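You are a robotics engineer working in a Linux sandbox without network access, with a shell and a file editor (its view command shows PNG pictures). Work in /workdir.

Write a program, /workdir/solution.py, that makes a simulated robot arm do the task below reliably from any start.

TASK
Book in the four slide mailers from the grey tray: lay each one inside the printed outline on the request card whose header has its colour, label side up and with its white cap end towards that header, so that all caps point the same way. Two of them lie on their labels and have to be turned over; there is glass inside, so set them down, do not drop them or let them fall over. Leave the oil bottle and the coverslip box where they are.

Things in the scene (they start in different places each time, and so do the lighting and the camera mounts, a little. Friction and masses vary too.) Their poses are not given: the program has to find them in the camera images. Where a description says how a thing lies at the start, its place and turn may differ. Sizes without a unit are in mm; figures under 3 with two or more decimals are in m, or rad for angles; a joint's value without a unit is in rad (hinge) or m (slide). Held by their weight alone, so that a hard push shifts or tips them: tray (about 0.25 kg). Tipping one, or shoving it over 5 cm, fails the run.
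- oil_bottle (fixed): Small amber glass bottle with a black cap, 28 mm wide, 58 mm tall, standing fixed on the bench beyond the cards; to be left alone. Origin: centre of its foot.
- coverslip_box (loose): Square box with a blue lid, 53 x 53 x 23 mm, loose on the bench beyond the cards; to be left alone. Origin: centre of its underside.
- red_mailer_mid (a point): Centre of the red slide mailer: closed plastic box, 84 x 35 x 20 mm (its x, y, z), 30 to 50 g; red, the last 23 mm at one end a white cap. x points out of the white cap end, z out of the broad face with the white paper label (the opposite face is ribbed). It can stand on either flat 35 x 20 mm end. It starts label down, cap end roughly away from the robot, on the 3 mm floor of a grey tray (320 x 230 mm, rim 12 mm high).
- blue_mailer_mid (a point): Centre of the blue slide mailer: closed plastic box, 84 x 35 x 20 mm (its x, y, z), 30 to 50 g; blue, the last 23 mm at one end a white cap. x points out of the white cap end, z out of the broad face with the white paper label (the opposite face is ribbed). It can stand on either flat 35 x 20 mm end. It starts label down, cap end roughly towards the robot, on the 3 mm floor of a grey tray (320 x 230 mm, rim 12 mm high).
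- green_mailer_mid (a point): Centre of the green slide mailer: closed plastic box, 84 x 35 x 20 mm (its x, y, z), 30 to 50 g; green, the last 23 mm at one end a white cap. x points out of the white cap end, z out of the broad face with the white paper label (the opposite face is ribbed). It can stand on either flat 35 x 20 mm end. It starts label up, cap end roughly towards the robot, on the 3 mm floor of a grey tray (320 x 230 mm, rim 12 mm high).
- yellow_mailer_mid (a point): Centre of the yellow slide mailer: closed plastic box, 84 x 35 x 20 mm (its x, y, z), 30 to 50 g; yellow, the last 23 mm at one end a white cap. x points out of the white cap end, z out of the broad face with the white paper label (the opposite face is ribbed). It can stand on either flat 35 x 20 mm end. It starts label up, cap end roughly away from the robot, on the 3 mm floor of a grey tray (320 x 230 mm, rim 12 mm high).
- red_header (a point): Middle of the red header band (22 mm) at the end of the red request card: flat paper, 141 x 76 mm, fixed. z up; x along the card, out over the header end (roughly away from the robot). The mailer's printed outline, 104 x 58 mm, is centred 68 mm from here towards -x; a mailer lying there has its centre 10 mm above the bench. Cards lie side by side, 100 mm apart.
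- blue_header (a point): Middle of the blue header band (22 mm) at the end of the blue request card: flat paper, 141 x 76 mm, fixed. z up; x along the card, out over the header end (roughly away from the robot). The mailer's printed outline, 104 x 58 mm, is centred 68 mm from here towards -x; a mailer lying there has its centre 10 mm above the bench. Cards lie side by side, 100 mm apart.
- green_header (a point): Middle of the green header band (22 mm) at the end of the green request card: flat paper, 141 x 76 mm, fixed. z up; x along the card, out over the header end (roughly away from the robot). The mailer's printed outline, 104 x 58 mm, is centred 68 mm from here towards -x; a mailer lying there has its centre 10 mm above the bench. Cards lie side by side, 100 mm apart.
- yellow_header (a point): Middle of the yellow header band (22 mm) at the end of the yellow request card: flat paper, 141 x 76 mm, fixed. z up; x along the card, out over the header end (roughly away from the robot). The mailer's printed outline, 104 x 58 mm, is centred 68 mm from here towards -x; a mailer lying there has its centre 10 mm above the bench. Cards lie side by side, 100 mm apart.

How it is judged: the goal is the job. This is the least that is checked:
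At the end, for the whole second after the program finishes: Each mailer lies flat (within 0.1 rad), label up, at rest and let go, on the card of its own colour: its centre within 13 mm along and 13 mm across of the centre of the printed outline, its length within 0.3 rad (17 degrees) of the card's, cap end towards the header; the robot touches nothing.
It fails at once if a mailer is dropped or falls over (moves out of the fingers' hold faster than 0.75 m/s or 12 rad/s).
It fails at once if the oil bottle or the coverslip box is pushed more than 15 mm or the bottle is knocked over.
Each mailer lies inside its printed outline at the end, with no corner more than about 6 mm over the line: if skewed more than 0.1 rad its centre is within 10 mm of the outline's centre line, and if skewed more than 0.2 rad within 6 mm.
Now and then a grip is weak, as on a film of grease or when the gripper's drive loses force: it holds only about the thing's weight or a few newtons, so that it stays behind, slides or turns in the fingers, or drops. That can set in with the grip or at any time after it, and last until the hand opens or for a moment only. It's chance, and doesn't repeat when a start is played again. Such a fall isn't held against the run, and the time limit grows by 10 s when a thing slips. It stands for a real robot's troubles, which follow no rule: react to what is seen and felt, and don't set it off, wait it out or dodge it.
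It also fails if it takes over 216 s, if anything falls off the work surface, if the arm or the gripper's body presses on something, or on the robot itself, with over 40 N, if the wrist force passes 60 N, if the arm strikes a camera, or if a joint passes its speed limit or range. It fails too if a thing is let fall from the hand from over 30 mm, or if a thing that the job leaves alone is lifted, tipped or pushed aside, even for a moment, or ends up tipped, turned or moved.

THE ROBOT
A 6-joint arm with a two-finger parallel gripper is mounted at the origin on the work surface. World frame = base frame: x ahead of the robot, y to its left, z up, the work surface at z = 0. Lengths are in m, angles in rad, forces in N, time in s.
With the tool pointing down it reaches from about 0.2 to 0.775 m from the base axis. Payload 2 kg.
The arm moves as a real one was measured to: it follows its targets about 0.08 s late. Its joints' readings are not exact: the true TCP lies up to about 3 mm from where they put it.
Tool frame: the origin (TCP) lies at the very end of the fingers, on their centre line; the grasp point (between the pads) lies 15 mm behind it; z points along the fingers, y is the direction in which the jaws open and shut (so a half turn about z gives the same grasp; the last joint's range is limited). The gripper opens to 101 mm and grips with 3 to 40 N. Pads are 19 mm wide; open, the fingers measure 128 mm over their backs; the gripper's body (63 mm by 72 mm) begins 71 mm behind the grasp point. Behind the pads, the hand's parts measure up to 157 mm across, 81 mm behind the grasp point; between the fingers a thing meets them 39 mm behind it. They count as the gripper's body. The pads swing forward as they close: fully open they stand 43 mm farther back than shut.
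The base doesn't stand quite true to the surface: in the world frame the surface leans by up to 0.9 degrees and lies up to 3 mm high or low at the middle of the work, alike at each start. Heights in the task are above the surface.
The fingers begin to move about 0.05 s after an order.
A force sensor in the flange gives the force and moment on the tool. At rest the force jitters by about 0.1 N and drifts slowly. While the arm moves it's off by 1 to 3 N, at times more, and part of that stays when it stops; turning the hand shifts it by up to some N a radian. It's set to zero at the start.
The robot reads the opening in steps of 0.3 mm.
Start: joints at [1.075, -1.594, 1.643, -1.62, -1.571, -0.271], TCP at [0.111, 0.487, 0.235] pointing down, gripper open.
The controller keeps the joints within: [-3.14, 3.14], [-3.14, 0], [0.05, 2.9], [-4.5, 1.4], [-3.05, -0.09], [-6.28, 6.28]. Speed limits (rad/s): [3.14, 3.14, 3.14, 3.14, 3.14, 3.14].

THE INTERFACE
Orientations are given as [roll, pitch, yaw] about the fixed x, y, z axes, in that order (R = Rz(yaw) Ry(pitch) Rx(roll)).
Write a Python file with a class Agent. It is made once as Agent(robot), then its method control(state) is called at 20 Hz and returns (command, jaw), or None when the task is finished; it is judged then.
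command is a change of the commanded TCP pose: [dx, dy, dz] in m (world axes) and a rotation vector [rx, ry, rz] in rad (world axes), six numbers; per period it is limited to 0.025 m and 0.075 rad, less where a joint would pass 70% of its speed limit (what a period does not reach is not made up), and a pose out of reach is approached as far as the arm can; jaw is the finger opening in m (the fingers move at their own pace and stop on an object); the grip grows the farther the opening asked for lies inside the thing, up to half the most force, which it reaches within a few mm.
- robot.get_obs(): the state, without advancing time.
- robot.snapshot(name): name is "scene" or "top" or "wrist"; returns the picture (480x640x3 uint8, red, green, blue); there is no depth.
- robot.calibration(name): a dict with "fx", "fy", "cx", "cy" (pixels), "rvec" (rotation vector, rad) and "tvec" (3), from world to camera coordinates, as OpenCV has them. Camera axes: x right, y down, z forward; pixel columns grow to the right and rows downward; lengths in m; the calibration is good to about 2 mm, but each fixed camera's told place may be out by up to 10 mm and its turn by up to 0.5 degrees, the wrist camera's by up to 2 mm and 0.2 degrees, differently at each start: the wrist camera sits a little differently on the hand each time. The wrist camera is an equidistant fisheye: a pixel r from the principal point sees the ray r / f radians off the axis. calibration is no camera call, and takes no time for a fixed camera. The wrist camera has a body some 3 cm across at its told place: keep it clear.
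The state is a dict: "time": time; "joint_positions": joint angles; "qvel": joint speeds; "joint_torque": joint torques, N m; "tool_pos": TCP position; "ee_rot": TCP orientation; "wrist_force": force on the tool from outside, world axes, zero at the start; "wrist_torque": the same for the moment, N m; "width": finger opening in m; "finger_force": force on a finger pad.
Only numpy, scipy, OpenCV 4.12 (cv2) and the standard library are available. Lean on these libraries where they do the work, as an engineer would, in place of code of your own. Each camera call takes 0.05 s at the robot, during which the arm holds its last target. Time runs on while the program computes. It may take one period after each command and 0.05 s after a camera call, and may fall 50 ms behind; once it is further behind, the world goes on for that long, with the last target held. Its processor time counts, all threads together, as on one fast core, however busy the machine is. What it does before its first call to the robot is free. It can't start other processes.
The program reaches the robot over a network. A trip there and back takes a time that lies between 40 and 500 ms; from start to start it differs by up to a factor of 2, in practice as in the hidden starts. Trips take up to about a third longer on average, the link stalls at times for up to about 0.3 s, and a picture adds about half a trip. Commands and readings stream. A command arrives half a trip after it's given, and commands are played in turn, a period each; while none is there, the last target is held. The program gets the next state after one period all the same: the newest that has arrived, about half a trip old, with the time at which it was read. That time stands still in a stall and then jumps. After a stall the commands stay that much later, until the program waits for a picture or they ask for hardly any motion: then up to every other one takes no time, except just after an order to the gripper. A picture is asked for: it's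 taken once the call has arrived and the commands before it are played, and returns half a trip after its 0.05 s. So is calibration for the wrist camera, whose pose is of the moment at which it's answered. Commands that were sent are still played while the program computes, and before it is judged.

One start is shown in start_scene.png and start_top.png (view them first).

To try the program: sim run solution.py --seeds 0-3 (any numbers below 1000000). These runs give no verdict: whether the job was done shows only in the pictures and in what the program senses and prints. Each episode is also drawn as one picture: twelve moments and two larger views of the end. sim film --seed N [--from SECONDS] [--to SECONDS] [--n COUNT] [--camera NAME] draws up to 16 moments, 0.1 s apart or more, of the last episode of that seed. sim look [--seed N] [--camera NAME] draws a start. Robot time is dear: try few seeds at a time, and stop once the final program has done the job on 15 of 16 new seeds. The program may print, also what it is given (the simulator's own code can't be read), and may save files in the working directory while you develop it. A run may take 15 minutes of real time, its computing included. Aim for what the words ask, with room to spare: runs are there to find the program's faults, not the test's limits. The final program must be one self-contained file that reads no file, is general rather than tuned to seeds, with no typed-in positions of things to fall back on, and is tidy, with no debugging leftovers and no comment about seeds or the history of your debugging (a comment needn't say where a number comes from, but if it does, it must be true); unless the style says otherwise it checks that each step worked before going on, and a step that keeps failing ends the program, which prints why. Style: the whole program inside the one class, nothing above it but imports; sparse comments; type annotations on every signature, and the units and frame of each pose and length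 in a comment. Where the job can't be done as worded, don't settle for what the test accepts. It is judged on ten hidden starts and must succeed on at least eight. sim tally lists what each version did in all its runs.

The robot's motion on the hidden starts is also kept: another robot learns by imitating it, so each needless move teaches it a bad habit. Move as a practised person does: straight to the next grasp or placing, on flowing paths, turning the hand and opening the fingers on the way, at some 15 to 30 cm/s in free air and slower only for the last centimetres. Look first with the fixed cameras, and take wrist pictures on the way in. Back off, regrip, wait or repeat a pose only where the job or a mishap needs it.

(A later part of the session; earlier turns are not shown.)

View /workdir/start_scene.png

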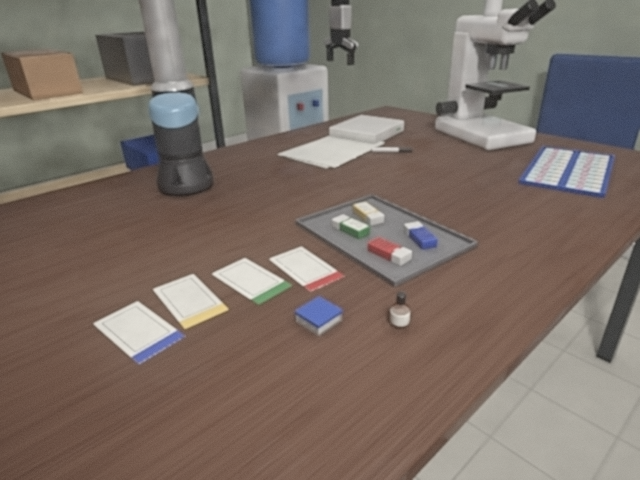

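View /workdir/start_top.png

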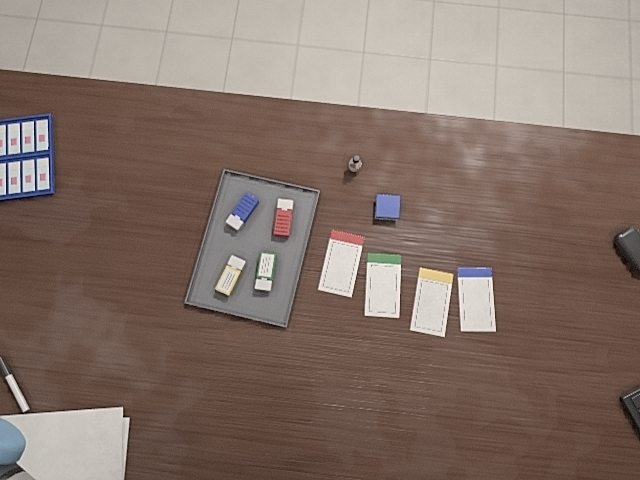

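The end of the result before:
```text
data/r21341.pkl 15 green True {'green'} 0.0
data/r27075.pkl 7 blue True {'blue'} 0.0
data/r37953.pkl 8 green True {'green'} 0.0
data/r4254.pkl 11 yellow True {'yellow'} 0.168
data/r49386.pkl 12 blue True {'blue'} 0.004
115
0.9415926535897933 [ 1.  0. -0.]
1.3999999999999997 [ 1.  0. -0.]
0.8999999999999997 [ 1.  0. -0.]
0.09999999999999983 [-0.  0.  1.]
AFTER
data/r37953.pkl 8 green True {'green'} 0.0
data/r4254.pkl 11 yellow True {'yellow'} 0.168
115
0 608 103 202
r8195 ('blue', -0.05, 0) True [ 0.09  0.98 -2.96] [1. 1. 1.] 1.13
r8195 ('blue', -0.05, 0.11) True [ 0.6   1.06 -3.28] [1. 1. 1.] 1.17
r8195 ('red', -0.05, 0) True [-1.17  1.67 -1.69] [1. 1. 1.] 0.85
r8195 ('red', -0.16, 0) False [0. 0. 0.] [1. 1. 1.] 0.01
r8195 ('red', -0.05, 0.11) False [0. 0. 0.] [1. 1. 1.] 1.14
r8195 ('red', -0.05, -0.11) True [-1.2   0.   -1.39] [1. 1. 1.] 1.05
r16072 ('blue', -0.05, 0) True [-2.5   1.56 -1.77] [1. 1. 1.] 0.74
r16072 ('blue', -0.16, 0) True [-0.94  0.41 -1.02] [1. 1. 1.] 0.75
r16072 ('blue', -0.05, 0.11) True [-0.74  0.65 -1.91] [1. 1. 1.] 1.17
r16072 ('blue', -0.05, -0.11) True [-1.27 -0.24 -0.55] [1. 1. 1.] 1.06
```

```bash
cd /workdir && awk 'length>120' solution.py; sed -n '/# ---- The job/,/def _handle/p;/def _carry/,/def _feel_down/p;/def _sight_held/,/return grip, slipped/p' solution.py
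```

```text
    # ---- The job ----

    def _run(self) -> Steps:
        self._survey()
        grasps = dict.fromkeys(self.COLOURS, 0)
        refound = None
        while todo := [c for c in self.COLOURS if not self._booked(c)]:
            colour = min(todo, key=self._urgency)
            grasps[colour] += 1
            if grasps[colour] > self.MAX_GRASPS:
                raise RuntimeError(f"the {colour} mailer is not on its card after {self.MAX_GRASPS} tries")
            if self._covered(colour) and not self._may_stand(colour):
                yield from self._uncover(colour)
            trouble = yield from self._handle(colour, just_seen=colour == refound)
            refound = None
            if trouble:
                print(f"The {colour} mailer {trouble}; looking for it")
                refound = colour if (yield from self._recover(colour)) else None
        yield from self._move([(self._backed_off(self.hand), self.FAST)])
        print("All four mailers are booked in")

    def _booked(self, colour: str) -> bool:
        """Whether the mailer lies flat, label up, cap to the header and inside its outline."""
        on_card = np.linalg.inv(self.cards[colour]) @ self.mailers[colour]
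        corners = self._apply(on_card, self._corners((-self.HALF[0], self.HALF[0], self.HALF[1])))  # m, card frame
        turn = Rotation.from_matrix(on_card[:3, :3]).as_rotvec()
        inside = np.all(np.abs(corners[:, :2]) < self.OUTLINE + 0.001) and np.all(np.abs(turn) < 0.08)
        return bool(inside) and colour not in self.unconfirmed

    def _urgency(self, colour: str) -> float:
        """Standing mailers come first, then those label up, then the nearest; hindered ones come last."""
        pose = self.mailers[colour]
        grips, _ = self._grips(pose[2, :3], [0.0])
        room = self._clearance(self._hand_of(pose @ grips), self._width(grips[0]), colour).max()
        distance = np.linalg.norm(pose[:2, 3] - self.hand[:2])
        hindrance = 4 * (room < 0) + 3 * self._covered(colour)
        return -9.0 if self._may_stand(colour) else distance - pose[2, 2] + hindrance

    def _may_stand(self, colour: str) -> bool:
        return self._up_axis(self.mailers[colour]) == 0 or colour in self.unconfirmed

    def _covered(self, colour: str) -> bool:
        return self._tray_gap(self._goal(colour)) < 0.005

    def _uncover(self, colour: str) -> Steps:
        """Slides the tray off the card, with the shut fingers inside its far rim."""
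        for _ in range(3):
            before, card = self.tray, self.cards[colour]
            travel = min(0.022 - self._tray_gap(card), self.TRAY_TRAVEL - self.tray_slid)  # m
            if travel < 0.005 or not self._covered(colour):
                break
            print(f"The tray lies on the {colour} card; sliding it {1000 * travel:.0f} mm aside")
            away = before[:3, 1] * np.sign((before - card)[:3, 3] @ before[:3, 1])  # unit vector, world frame
            gap = 0.008  # m between the fingers and the rim
            middle = before[:2, 3] + (self.TRAY[2] - self.TRAY_WALL - gap - self.PAD) * away[:2]  # a spot
            options = np.array(list(product((0, 0.02, -0.02, 0.04, -0.04), (0, np.pi))))  # m along the rim, rad
            hands = np.array([[*(middle + shift * before[:2, 0]), self._floor(middle) + 0.006,
                               np.arctan2(away[1], away[0]) + turn, 0.0] for shift, turn in options])
            hands, cost = self._extend(self.hand, 30 * np.abs(options[:, 0]), self._tool_of(hands), 0.0, "")
            if cost.min() > 30:
                raise RuntimeError(f"there is no room to slide the tray off the {colour} card")
            hook = hands[np.argmin(cost)]
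            path = [self._backed_off(self.hand), self._backed_off(hook)]
            yield from self._move([(hand, self.FAST) for hand in (path[0], self._arch(*path), path[1])], 0.002)
            touch = yield from self._feel_down([(hook, self.NEAR)], hook[2] - 0.003, hook[2] - 0.006)
            hook[2] = hook[2] - 0.003 if touch is None else touch + 0.002
            pulled, released = (hook + np.r_[way * away[:2], 0, 0, 0] for way in (gap + travel, travel))
            yield from self._move([(hook, self.NEAR), (pulled, 2 * self.CREEP)])
            lookout = np.r_[before[:2, 3] + travel * away[:2], 0.12, hook[3:]]  # a hand
            path = [(released, self.NEAR), (self._backed_off(released), self.FAST), (lookout, self.FAST)]
            yield from self._move(path, 2 * self.HALF[1] + self.SLACK)
            view = self._wrist_view()
            starts = [self._pose(before[:3, :3], before[:3, 3] + share * travel * away) for share in (1, 0.5, 0)]
            tray, support = max((self._fit_tray(view, start, 0.04) for start in starts), key=itemgetter(1))
            if support < 0.5:
                raise RuntimeError("the tray cannot be found after sliding it")
            for other, pose in self.mailers.items():
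                if self._tray_margin(pose[:2, 3]) < 0:
                    self.mailers[other] = tray @ np.linalg.inv(before) @ pose
            self.tray = tray
            self.tray_slid += np.linalg.norm((tray - before)[:2, 3])
            self._sight_cards(view, colour)
        if self._tray_gap(self._goal(colour)) < 0:
            raise RuntimeError(f"the tray cannot be slid far enough off the {colour} card")

    def _handle(self, colour: str, just_seen: bool) -> Steps:
    def _carry(self, colour: str, grip: np.ndarray, goal: np.ndarray) -> Steps:
        """Brings the mailer over `goal` and sees how it sits; returns (grip, goal), or None if it is lost."""
        grip = grip.copy()
        slid = (np.linalg.inv(self.mailers[colour]) @ self.target)[:3, 3] - grip[:3, 3]  # m, mailer frame
        grip[:3, 3] += slid - grip[:3, 1] * (slid @ grip[:3, 1])
        to_card = goal[2, 2] > 0.9
        path = [self._raised(self.hand, 0.032 if self._up_axis(self.mailers[colour]) == 0 else 0.052)]
        for look in range(3):
            height = 0.036 if self._up_axis(goal) == 0 else 0.048  # m above the goal
            hover, tilt = self._raised(self._hand_of(goal @ grip, self.hand[3]), height), self.hand[4]
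            path += [self._arch(path[0], hover), hover] if path else [hover]
            if not (yield from self._move([(hand, self.FAST) for hand in path])):
                return None
            view = self._wrist_view()
            grip, slipped = self._sight_held(view, colour, grip, self.hand[4] - tilt)
            if not self._holding():
                return None
            self._sight_cards(view, colour)
            if to_card:
                goal = self._goal(colour)
            if not slipped:
                break
            print(f"The {colour} mailer has shifted in the fingers")
            if look:
                # It turns freely, so its weight has levelled it or set it upright.
                pitch = np.arcsin(np.clip((self.target @ np.linalg.inv(grip))[2, 0], -1, 1))
                error = (pitch - np.pi / 2 * np.round(pitch / (np.pi / 2))) * np.array([1, -1])
                options = self._swung(grip, error)
                grip = options[np.argmax(np.abs((self.target @ np.linalg.inv(options))[:, 2, :3]).max(axis=1))]
            goal = self._resting_goal(colour, grip, goal)
            to_card, path = to_card and goal[2, 2] > 0.9, []
        return grip, self._rested(goal[:3, :3], goal[:2, 3])

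    def _set_down(self, colour: str, grip: np.ndarray, goal: np.ndarray) -> Steps:
        """Lowers the mailer in an eased grip until the bench is felt; False if it is lost on the way."""
        place = self._hand_of(goal @ grip, self.hand[3])
        # TCP heights (m, world frame) at which the fingertips would meet the bench, and the palm the mailer.
        tips_land = self._floor(goal[:2, 3]) + self.PAD * abs(np.sin(place[4])) \
            - self._pad_setback(self.held_width) * np.cos(place[4])
        palm_lands = place[2] - (self.PALM - self._depth(grip)) / np.cos(place[4])
        # A weak grip gives way before the bench can be felt, so the descent also ends a little past it.
        bottom = max(place[2] - 0.008, tips_land + 0.001, palm_lands + 0.002)
        end = self._raised(place, max(0.0, bottom + 0.002 - place[2]))
        path = [(self._raised(end, 0.02), self.NEAR), (self._raised(end, 0.004), self.NEAR), (end, self.CREEP)]
        touch = yield from self._feel_down(path, bottom, tips_land)
        if not self._holding():
            return False
        if touch is not None and abs(touch - place[2]) < 0.005:
            self._learn_bench(goal[:2, 3], self._bench(goal[:2, 3]) + touch - place[2], 0.002)
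        self.mailers[colour] = self._rested(goal[:3, :3], goal[:2, 3])
        return True

    def _feel_down(self, path: list[tuple[np.ndarray, float]], bottom: float, tips_land: float) -> Steps:
    def _sight_held(self, view: View, colour: str, grip: np.ndarray, tilted: float) -> tuple[np.ndarray, bool]:
        """The grip as the wrist camera sees it, and whether the mailer has slipped while the hand `tilted`."""
        axes, expected = self.target[:3, :3], self.target @ np.linalg.inv(grip)
        sigmas = [0.01, 0.003, 0.01, 0.005, 0.2, 0.005]  # m, rad, tool axes
        firm = self._fit(view, colour, expected, axes, [0.0007, 0.003, 0.0007, 0.005, 0.015, 0.005], 9)

        def pitch_of(pose: np.ndarray) -> float:
            return float(Rotation.from_matrix(pose[:3, :3] @ expected[:3, :3].T).as_rotvec() @ axes[:, 1])

        def differs(pose: np.ndarray, pitch: float = 0.13) -> bool:
            shift = axes @ ((pose - expected)[:3, 3] @ axes * [1, 0, 1])  # m, world frame
            ray = expected[:3, 3] - view["eye"]
            across = np.linalg.norm(np.cross(shift, ray)) / np.linalg.norm(ray)  # depth is the less certain part
            return bool(abs(pitch_of(pose)) > pitch or across > 0.004 or np.linalg.norm(shift) > 0.009)

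        def unless_firm(pose: np.ndarray, support: float) -> tuple[np.ndarray, float]:
            """A small slip counts only if it explains the picture clearly better than a firm grip does."""
            small = differs(pose) and abs(pitch_of(pose)) < 0.3
            return firm if small and firm[1] > support - 0.11 else (pose, support)

        pose, support = unless_firm(*self._fit(view, colour, expected, axes, sigmas, 9))
        # In a weak grip the mailer tends to sink a little and not to tilt with the hand.
        hanging = self.target @ np.linalg.inv(self._swung(grip, np.array([tilted]))[0])
        hanging[2, 3] -= 0.006
        upright = abs(tilted) > 0.3 and abs(hanging[2, 0]) > 0.9  # then it may show nothing but its white cap
        swung = upright and firm[1] + self._likeness(view, colour, firm[0]) < 1.25
        if swung or support < 0.45 or differs(pose) or self._likeness(view, colour, pose) < 0.68:
            poses = self.target @ np.linalg.inv(self._swung(grip, np.arange(-1.8, 1.81, 0.12)))
            guesses = self._match_mailer(view, colour, poses, 0.002, level=False)[1]
            first, margin = (hanging, 0.4) if swung else (expected, 0.25 if upright or differs(pose) else 0.6)
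            starts = [first, pose if swung else hanging, *guesses[:9]]
            pose, support = unless_firm(*self._best_fit(view, colour, starts, axes, sigmas, margin)[1:])
        slipped = support > 0.6 and differs(pose, 0.2)  # a smaller turn rights itself on the bench
        if swung and support <= 0.6:
            pose, slipped = hanging, True
        centre = self._apply(np.linalg.inv(self.target), pose[:3, 3])  # m, tool frame
        if slipped:
            turn = Rotation.from_euler("y", pitch_of(pose)).as_matrix() @ grip[:3, :3].T
            grip = np.linalg.inv(self._pose(turn, centre * [1, 0, 1]))
        elif support > 0.75:
            # The jaws centre the mailer, so any offset across them is the camera's.
            self.mount = self.mount @ self._pose(np.eye(3), [0, np.clip(centre[1], -0.002, 0.002), 0])
        self.mailers[colour] = self.target @ np.linalg.inv(grip)
        return grip, slipped
```

```bash
cd /workdir && md5sum solution.py; sim run solution.py --seeds 160-163
```

```text
52219af1aafa6fd2305334f9f1cd626c  solution.py
seed 160: ran (52.33 s, 0.44 s of it while the program computed)
  peaks (forces smoothed over 0.04 s; joint_speed as a share of its limit): {'wrist_N': 14.55, 'joint_speed': 0.54}
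  printed:
    All four mailers are booked in
seed 161: ran (53.84 s, 1.3 s of it while the program computed)
  peaks (forces smoothed over 0.04 s; joint_speed as a share of its limit): {'wrist_N': 15.96, 'joint_speed': 0.57}
  printed:
    The red mailer slipped out of the fingers; looking for it
    All four mailers are booked in
seed 162: ran (50.33 s, 0.47 s of it while the program computed)
  peaks (forces smoothed over 0.04 s; joint_speed as a share of its limit): {'wrist_N': 15.49, 'joint_speed': 0.58}
  printed:
    All four mailers are booked in
seed 163: ran (46.93 s, 0.52 s of it while the program computed)
  peaks (forces smoothed over 0.04 s; joint_speed as a share of its limit): {'wrist_N': 13.92, 'joint_speed': 0.57}
  printed:
    All four mailers are booked in
seed 160 drawn, picture: /workdir/pics/film_83_160.png
seed 161 drawn, picture: /workdir/pics/film_83_161.png
seed 162 drawn, picture: /workdir/pics/film_83_162.png
seed 163 drawn, picture: /workdir/pics/film_83_163.png
4 run
```

View /workdir/pics/film_83_160.png

View /workdir/pics/film_83_161.png

View /workdir/pics/film_83_162.png

View /workdir/pics/film_83_163.png

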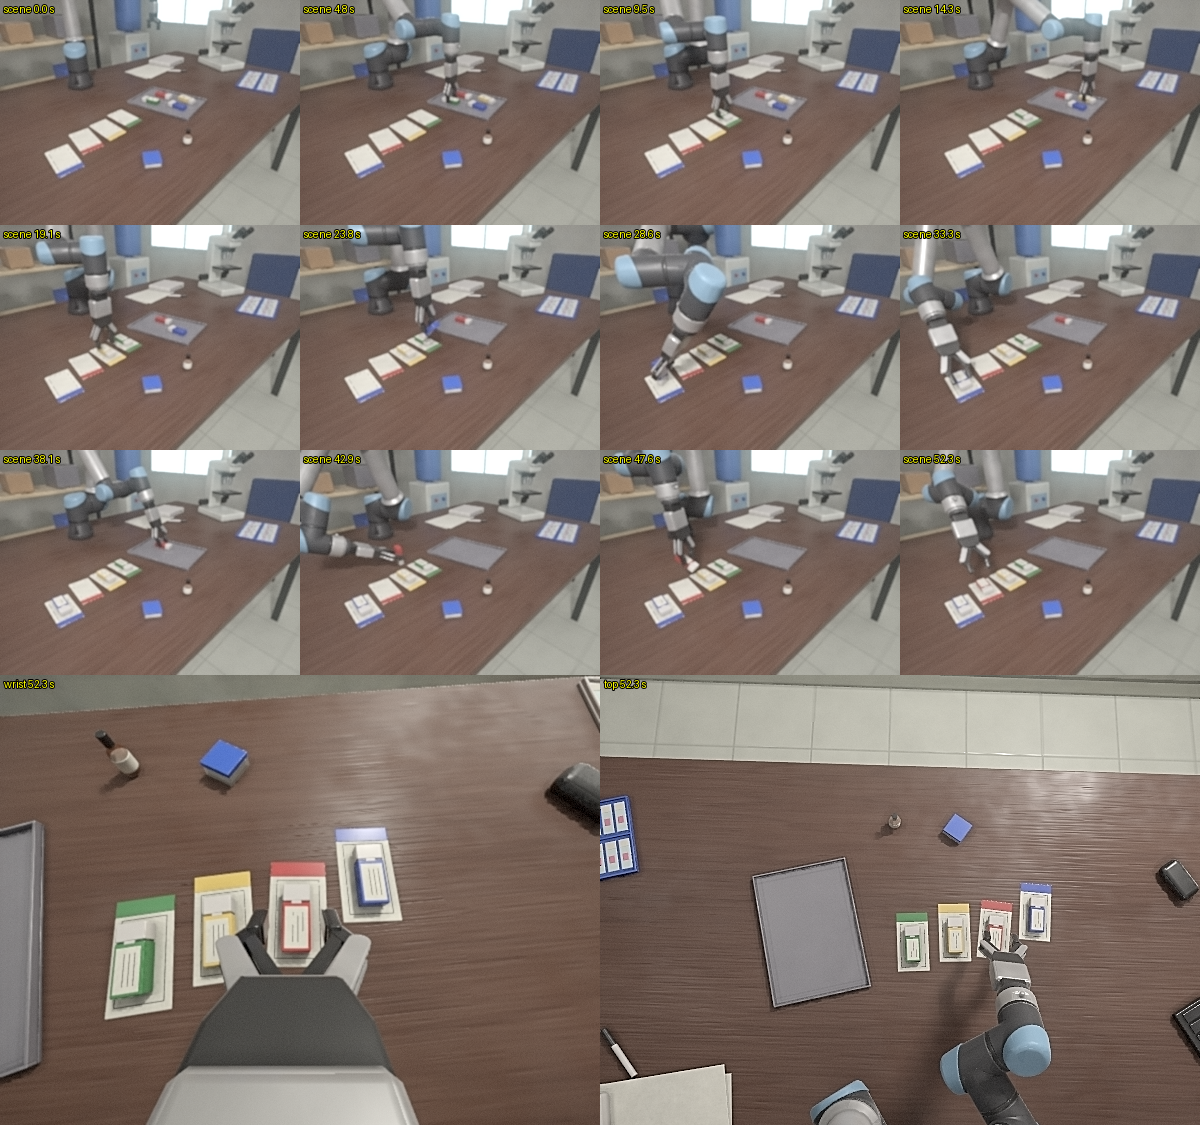

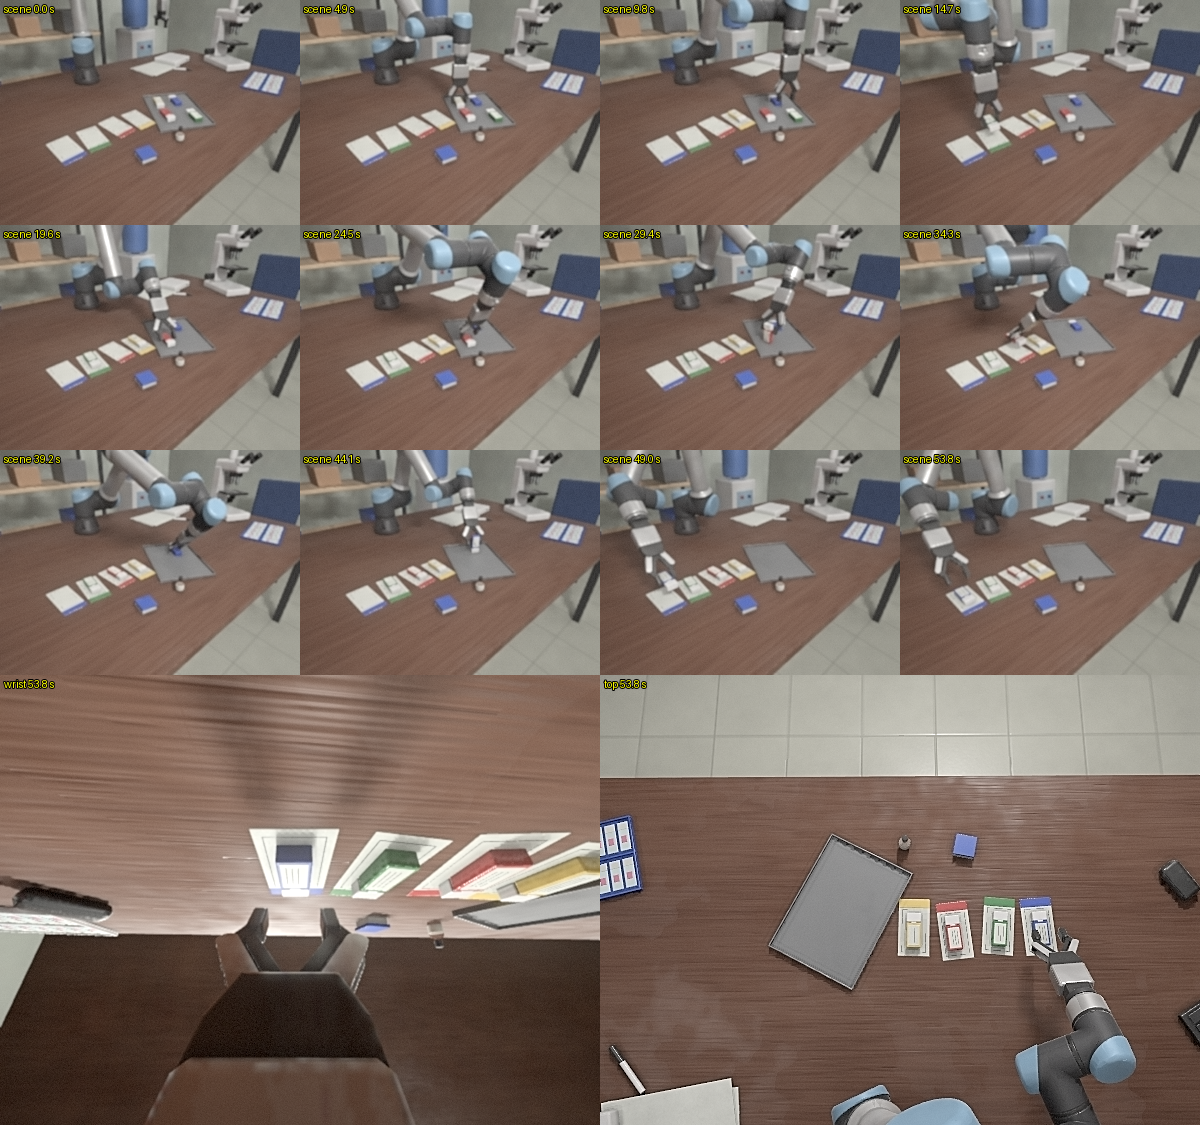

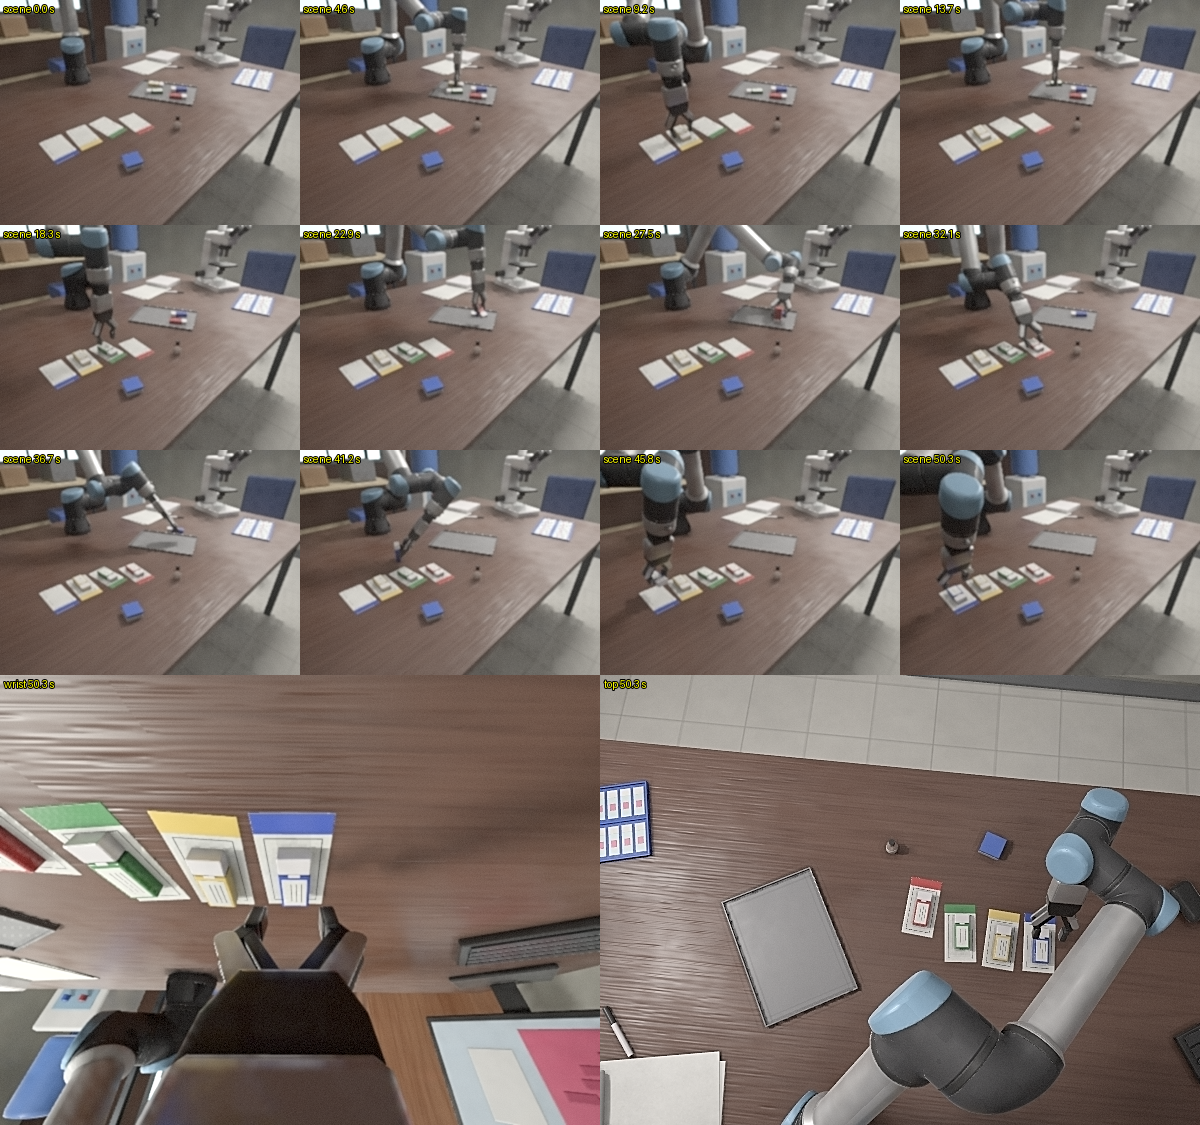

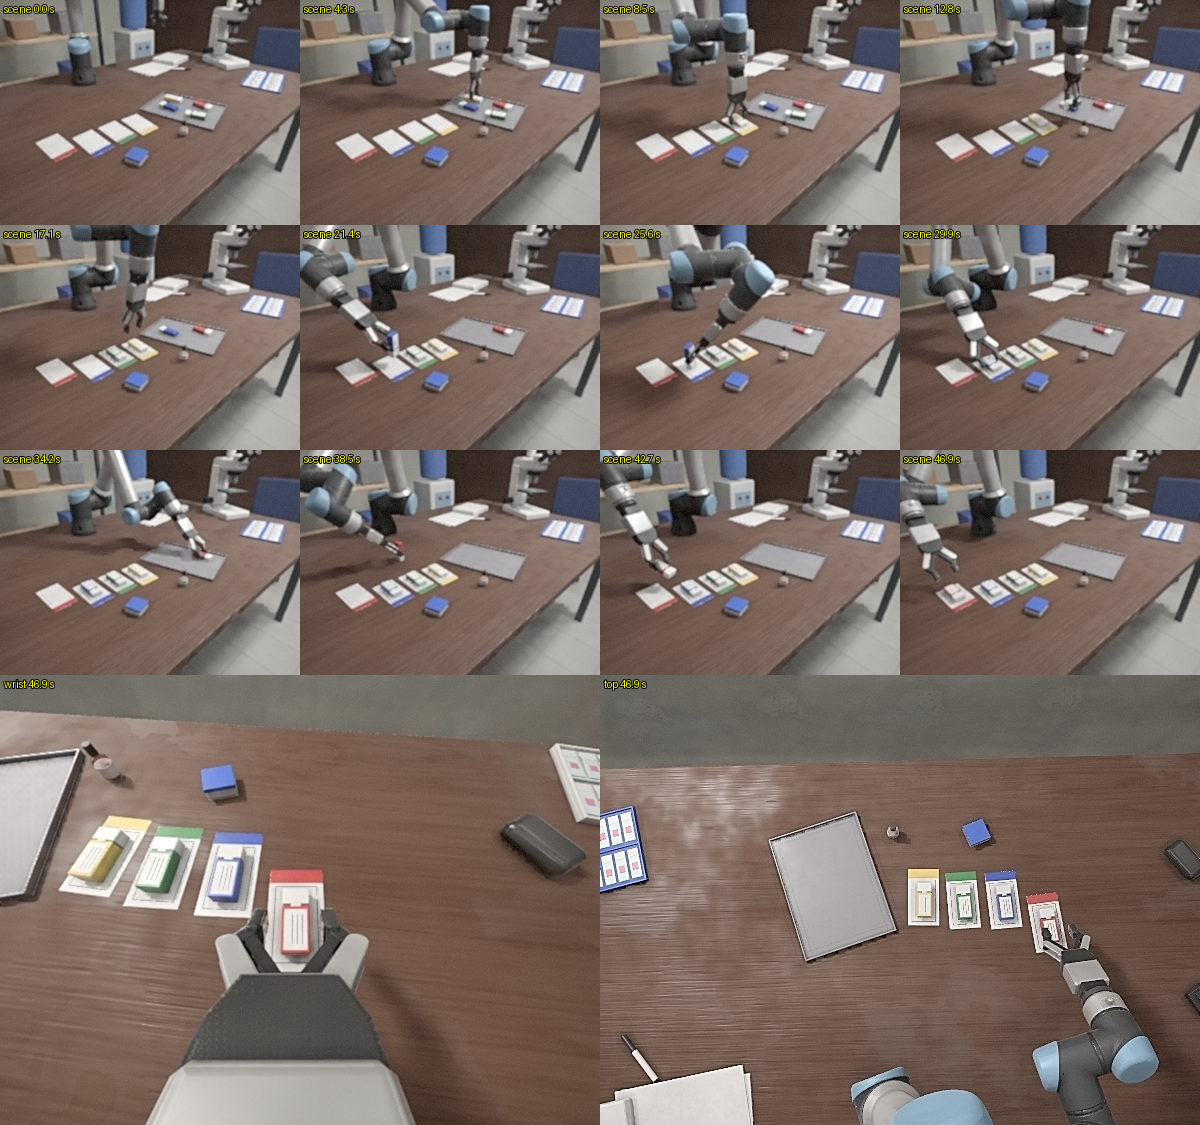

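```bash
cd /workdir && sim run solution.py --seeds 164-167
```

```text
seed 164: ran (50.61 s, 0.53 s of it while the program computed)
  peaks (forces smoothed over 0.04 s; joint_speed as a share of its limit): {'wrist_N': 14.08, 'joint_speed': 0.58}
  printed:
    All four mailers are booked in
seed 165: ran (53.89 s, 0.51 s of it while the program computed)
  peaks (forces smoothed over 0.04 s; joint_speed as a share of its limit): {'wrist_N': 15.88, 'joint_speed': 0.58}
  printed:
    All four mailers are booked in
seed 166: ran (46.13 s, 0.57 s of it while the program computed)
  peaks (forces smoothed over 0.04 s; joint_speed as a share of its limit): {'wrist_N': 14.29, 'joint_speed': 0.57}
  printed:
    All four mailers are booked in
seed 167: ran (51.04 s, 0.47 s of it while the program computed)
  peaks (forces smoothed over 0.04 s; joint_speed as a share of its limit): {'wrist_N': 14.9, 'joint_speed': 0.58}
  printed:
    All four mailers are booked in
seed 164 drawn, picture: /workdir/pics/film_87_164.png
seed 165 drawn, picture: /workdir/pics/film_87_165.png
seed 166 drawn, picture: /workdir/pics/film_87_166.png
seed 167 drawn, picture: /workdir/pics/film_87_167.png
4 run
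```

View /workdir/pics/film_87_164.png

View /workdir/pics/film_87_165.png

View /workdir/pics/film_87_166.png

View /workdir/pics/film_87_167.png

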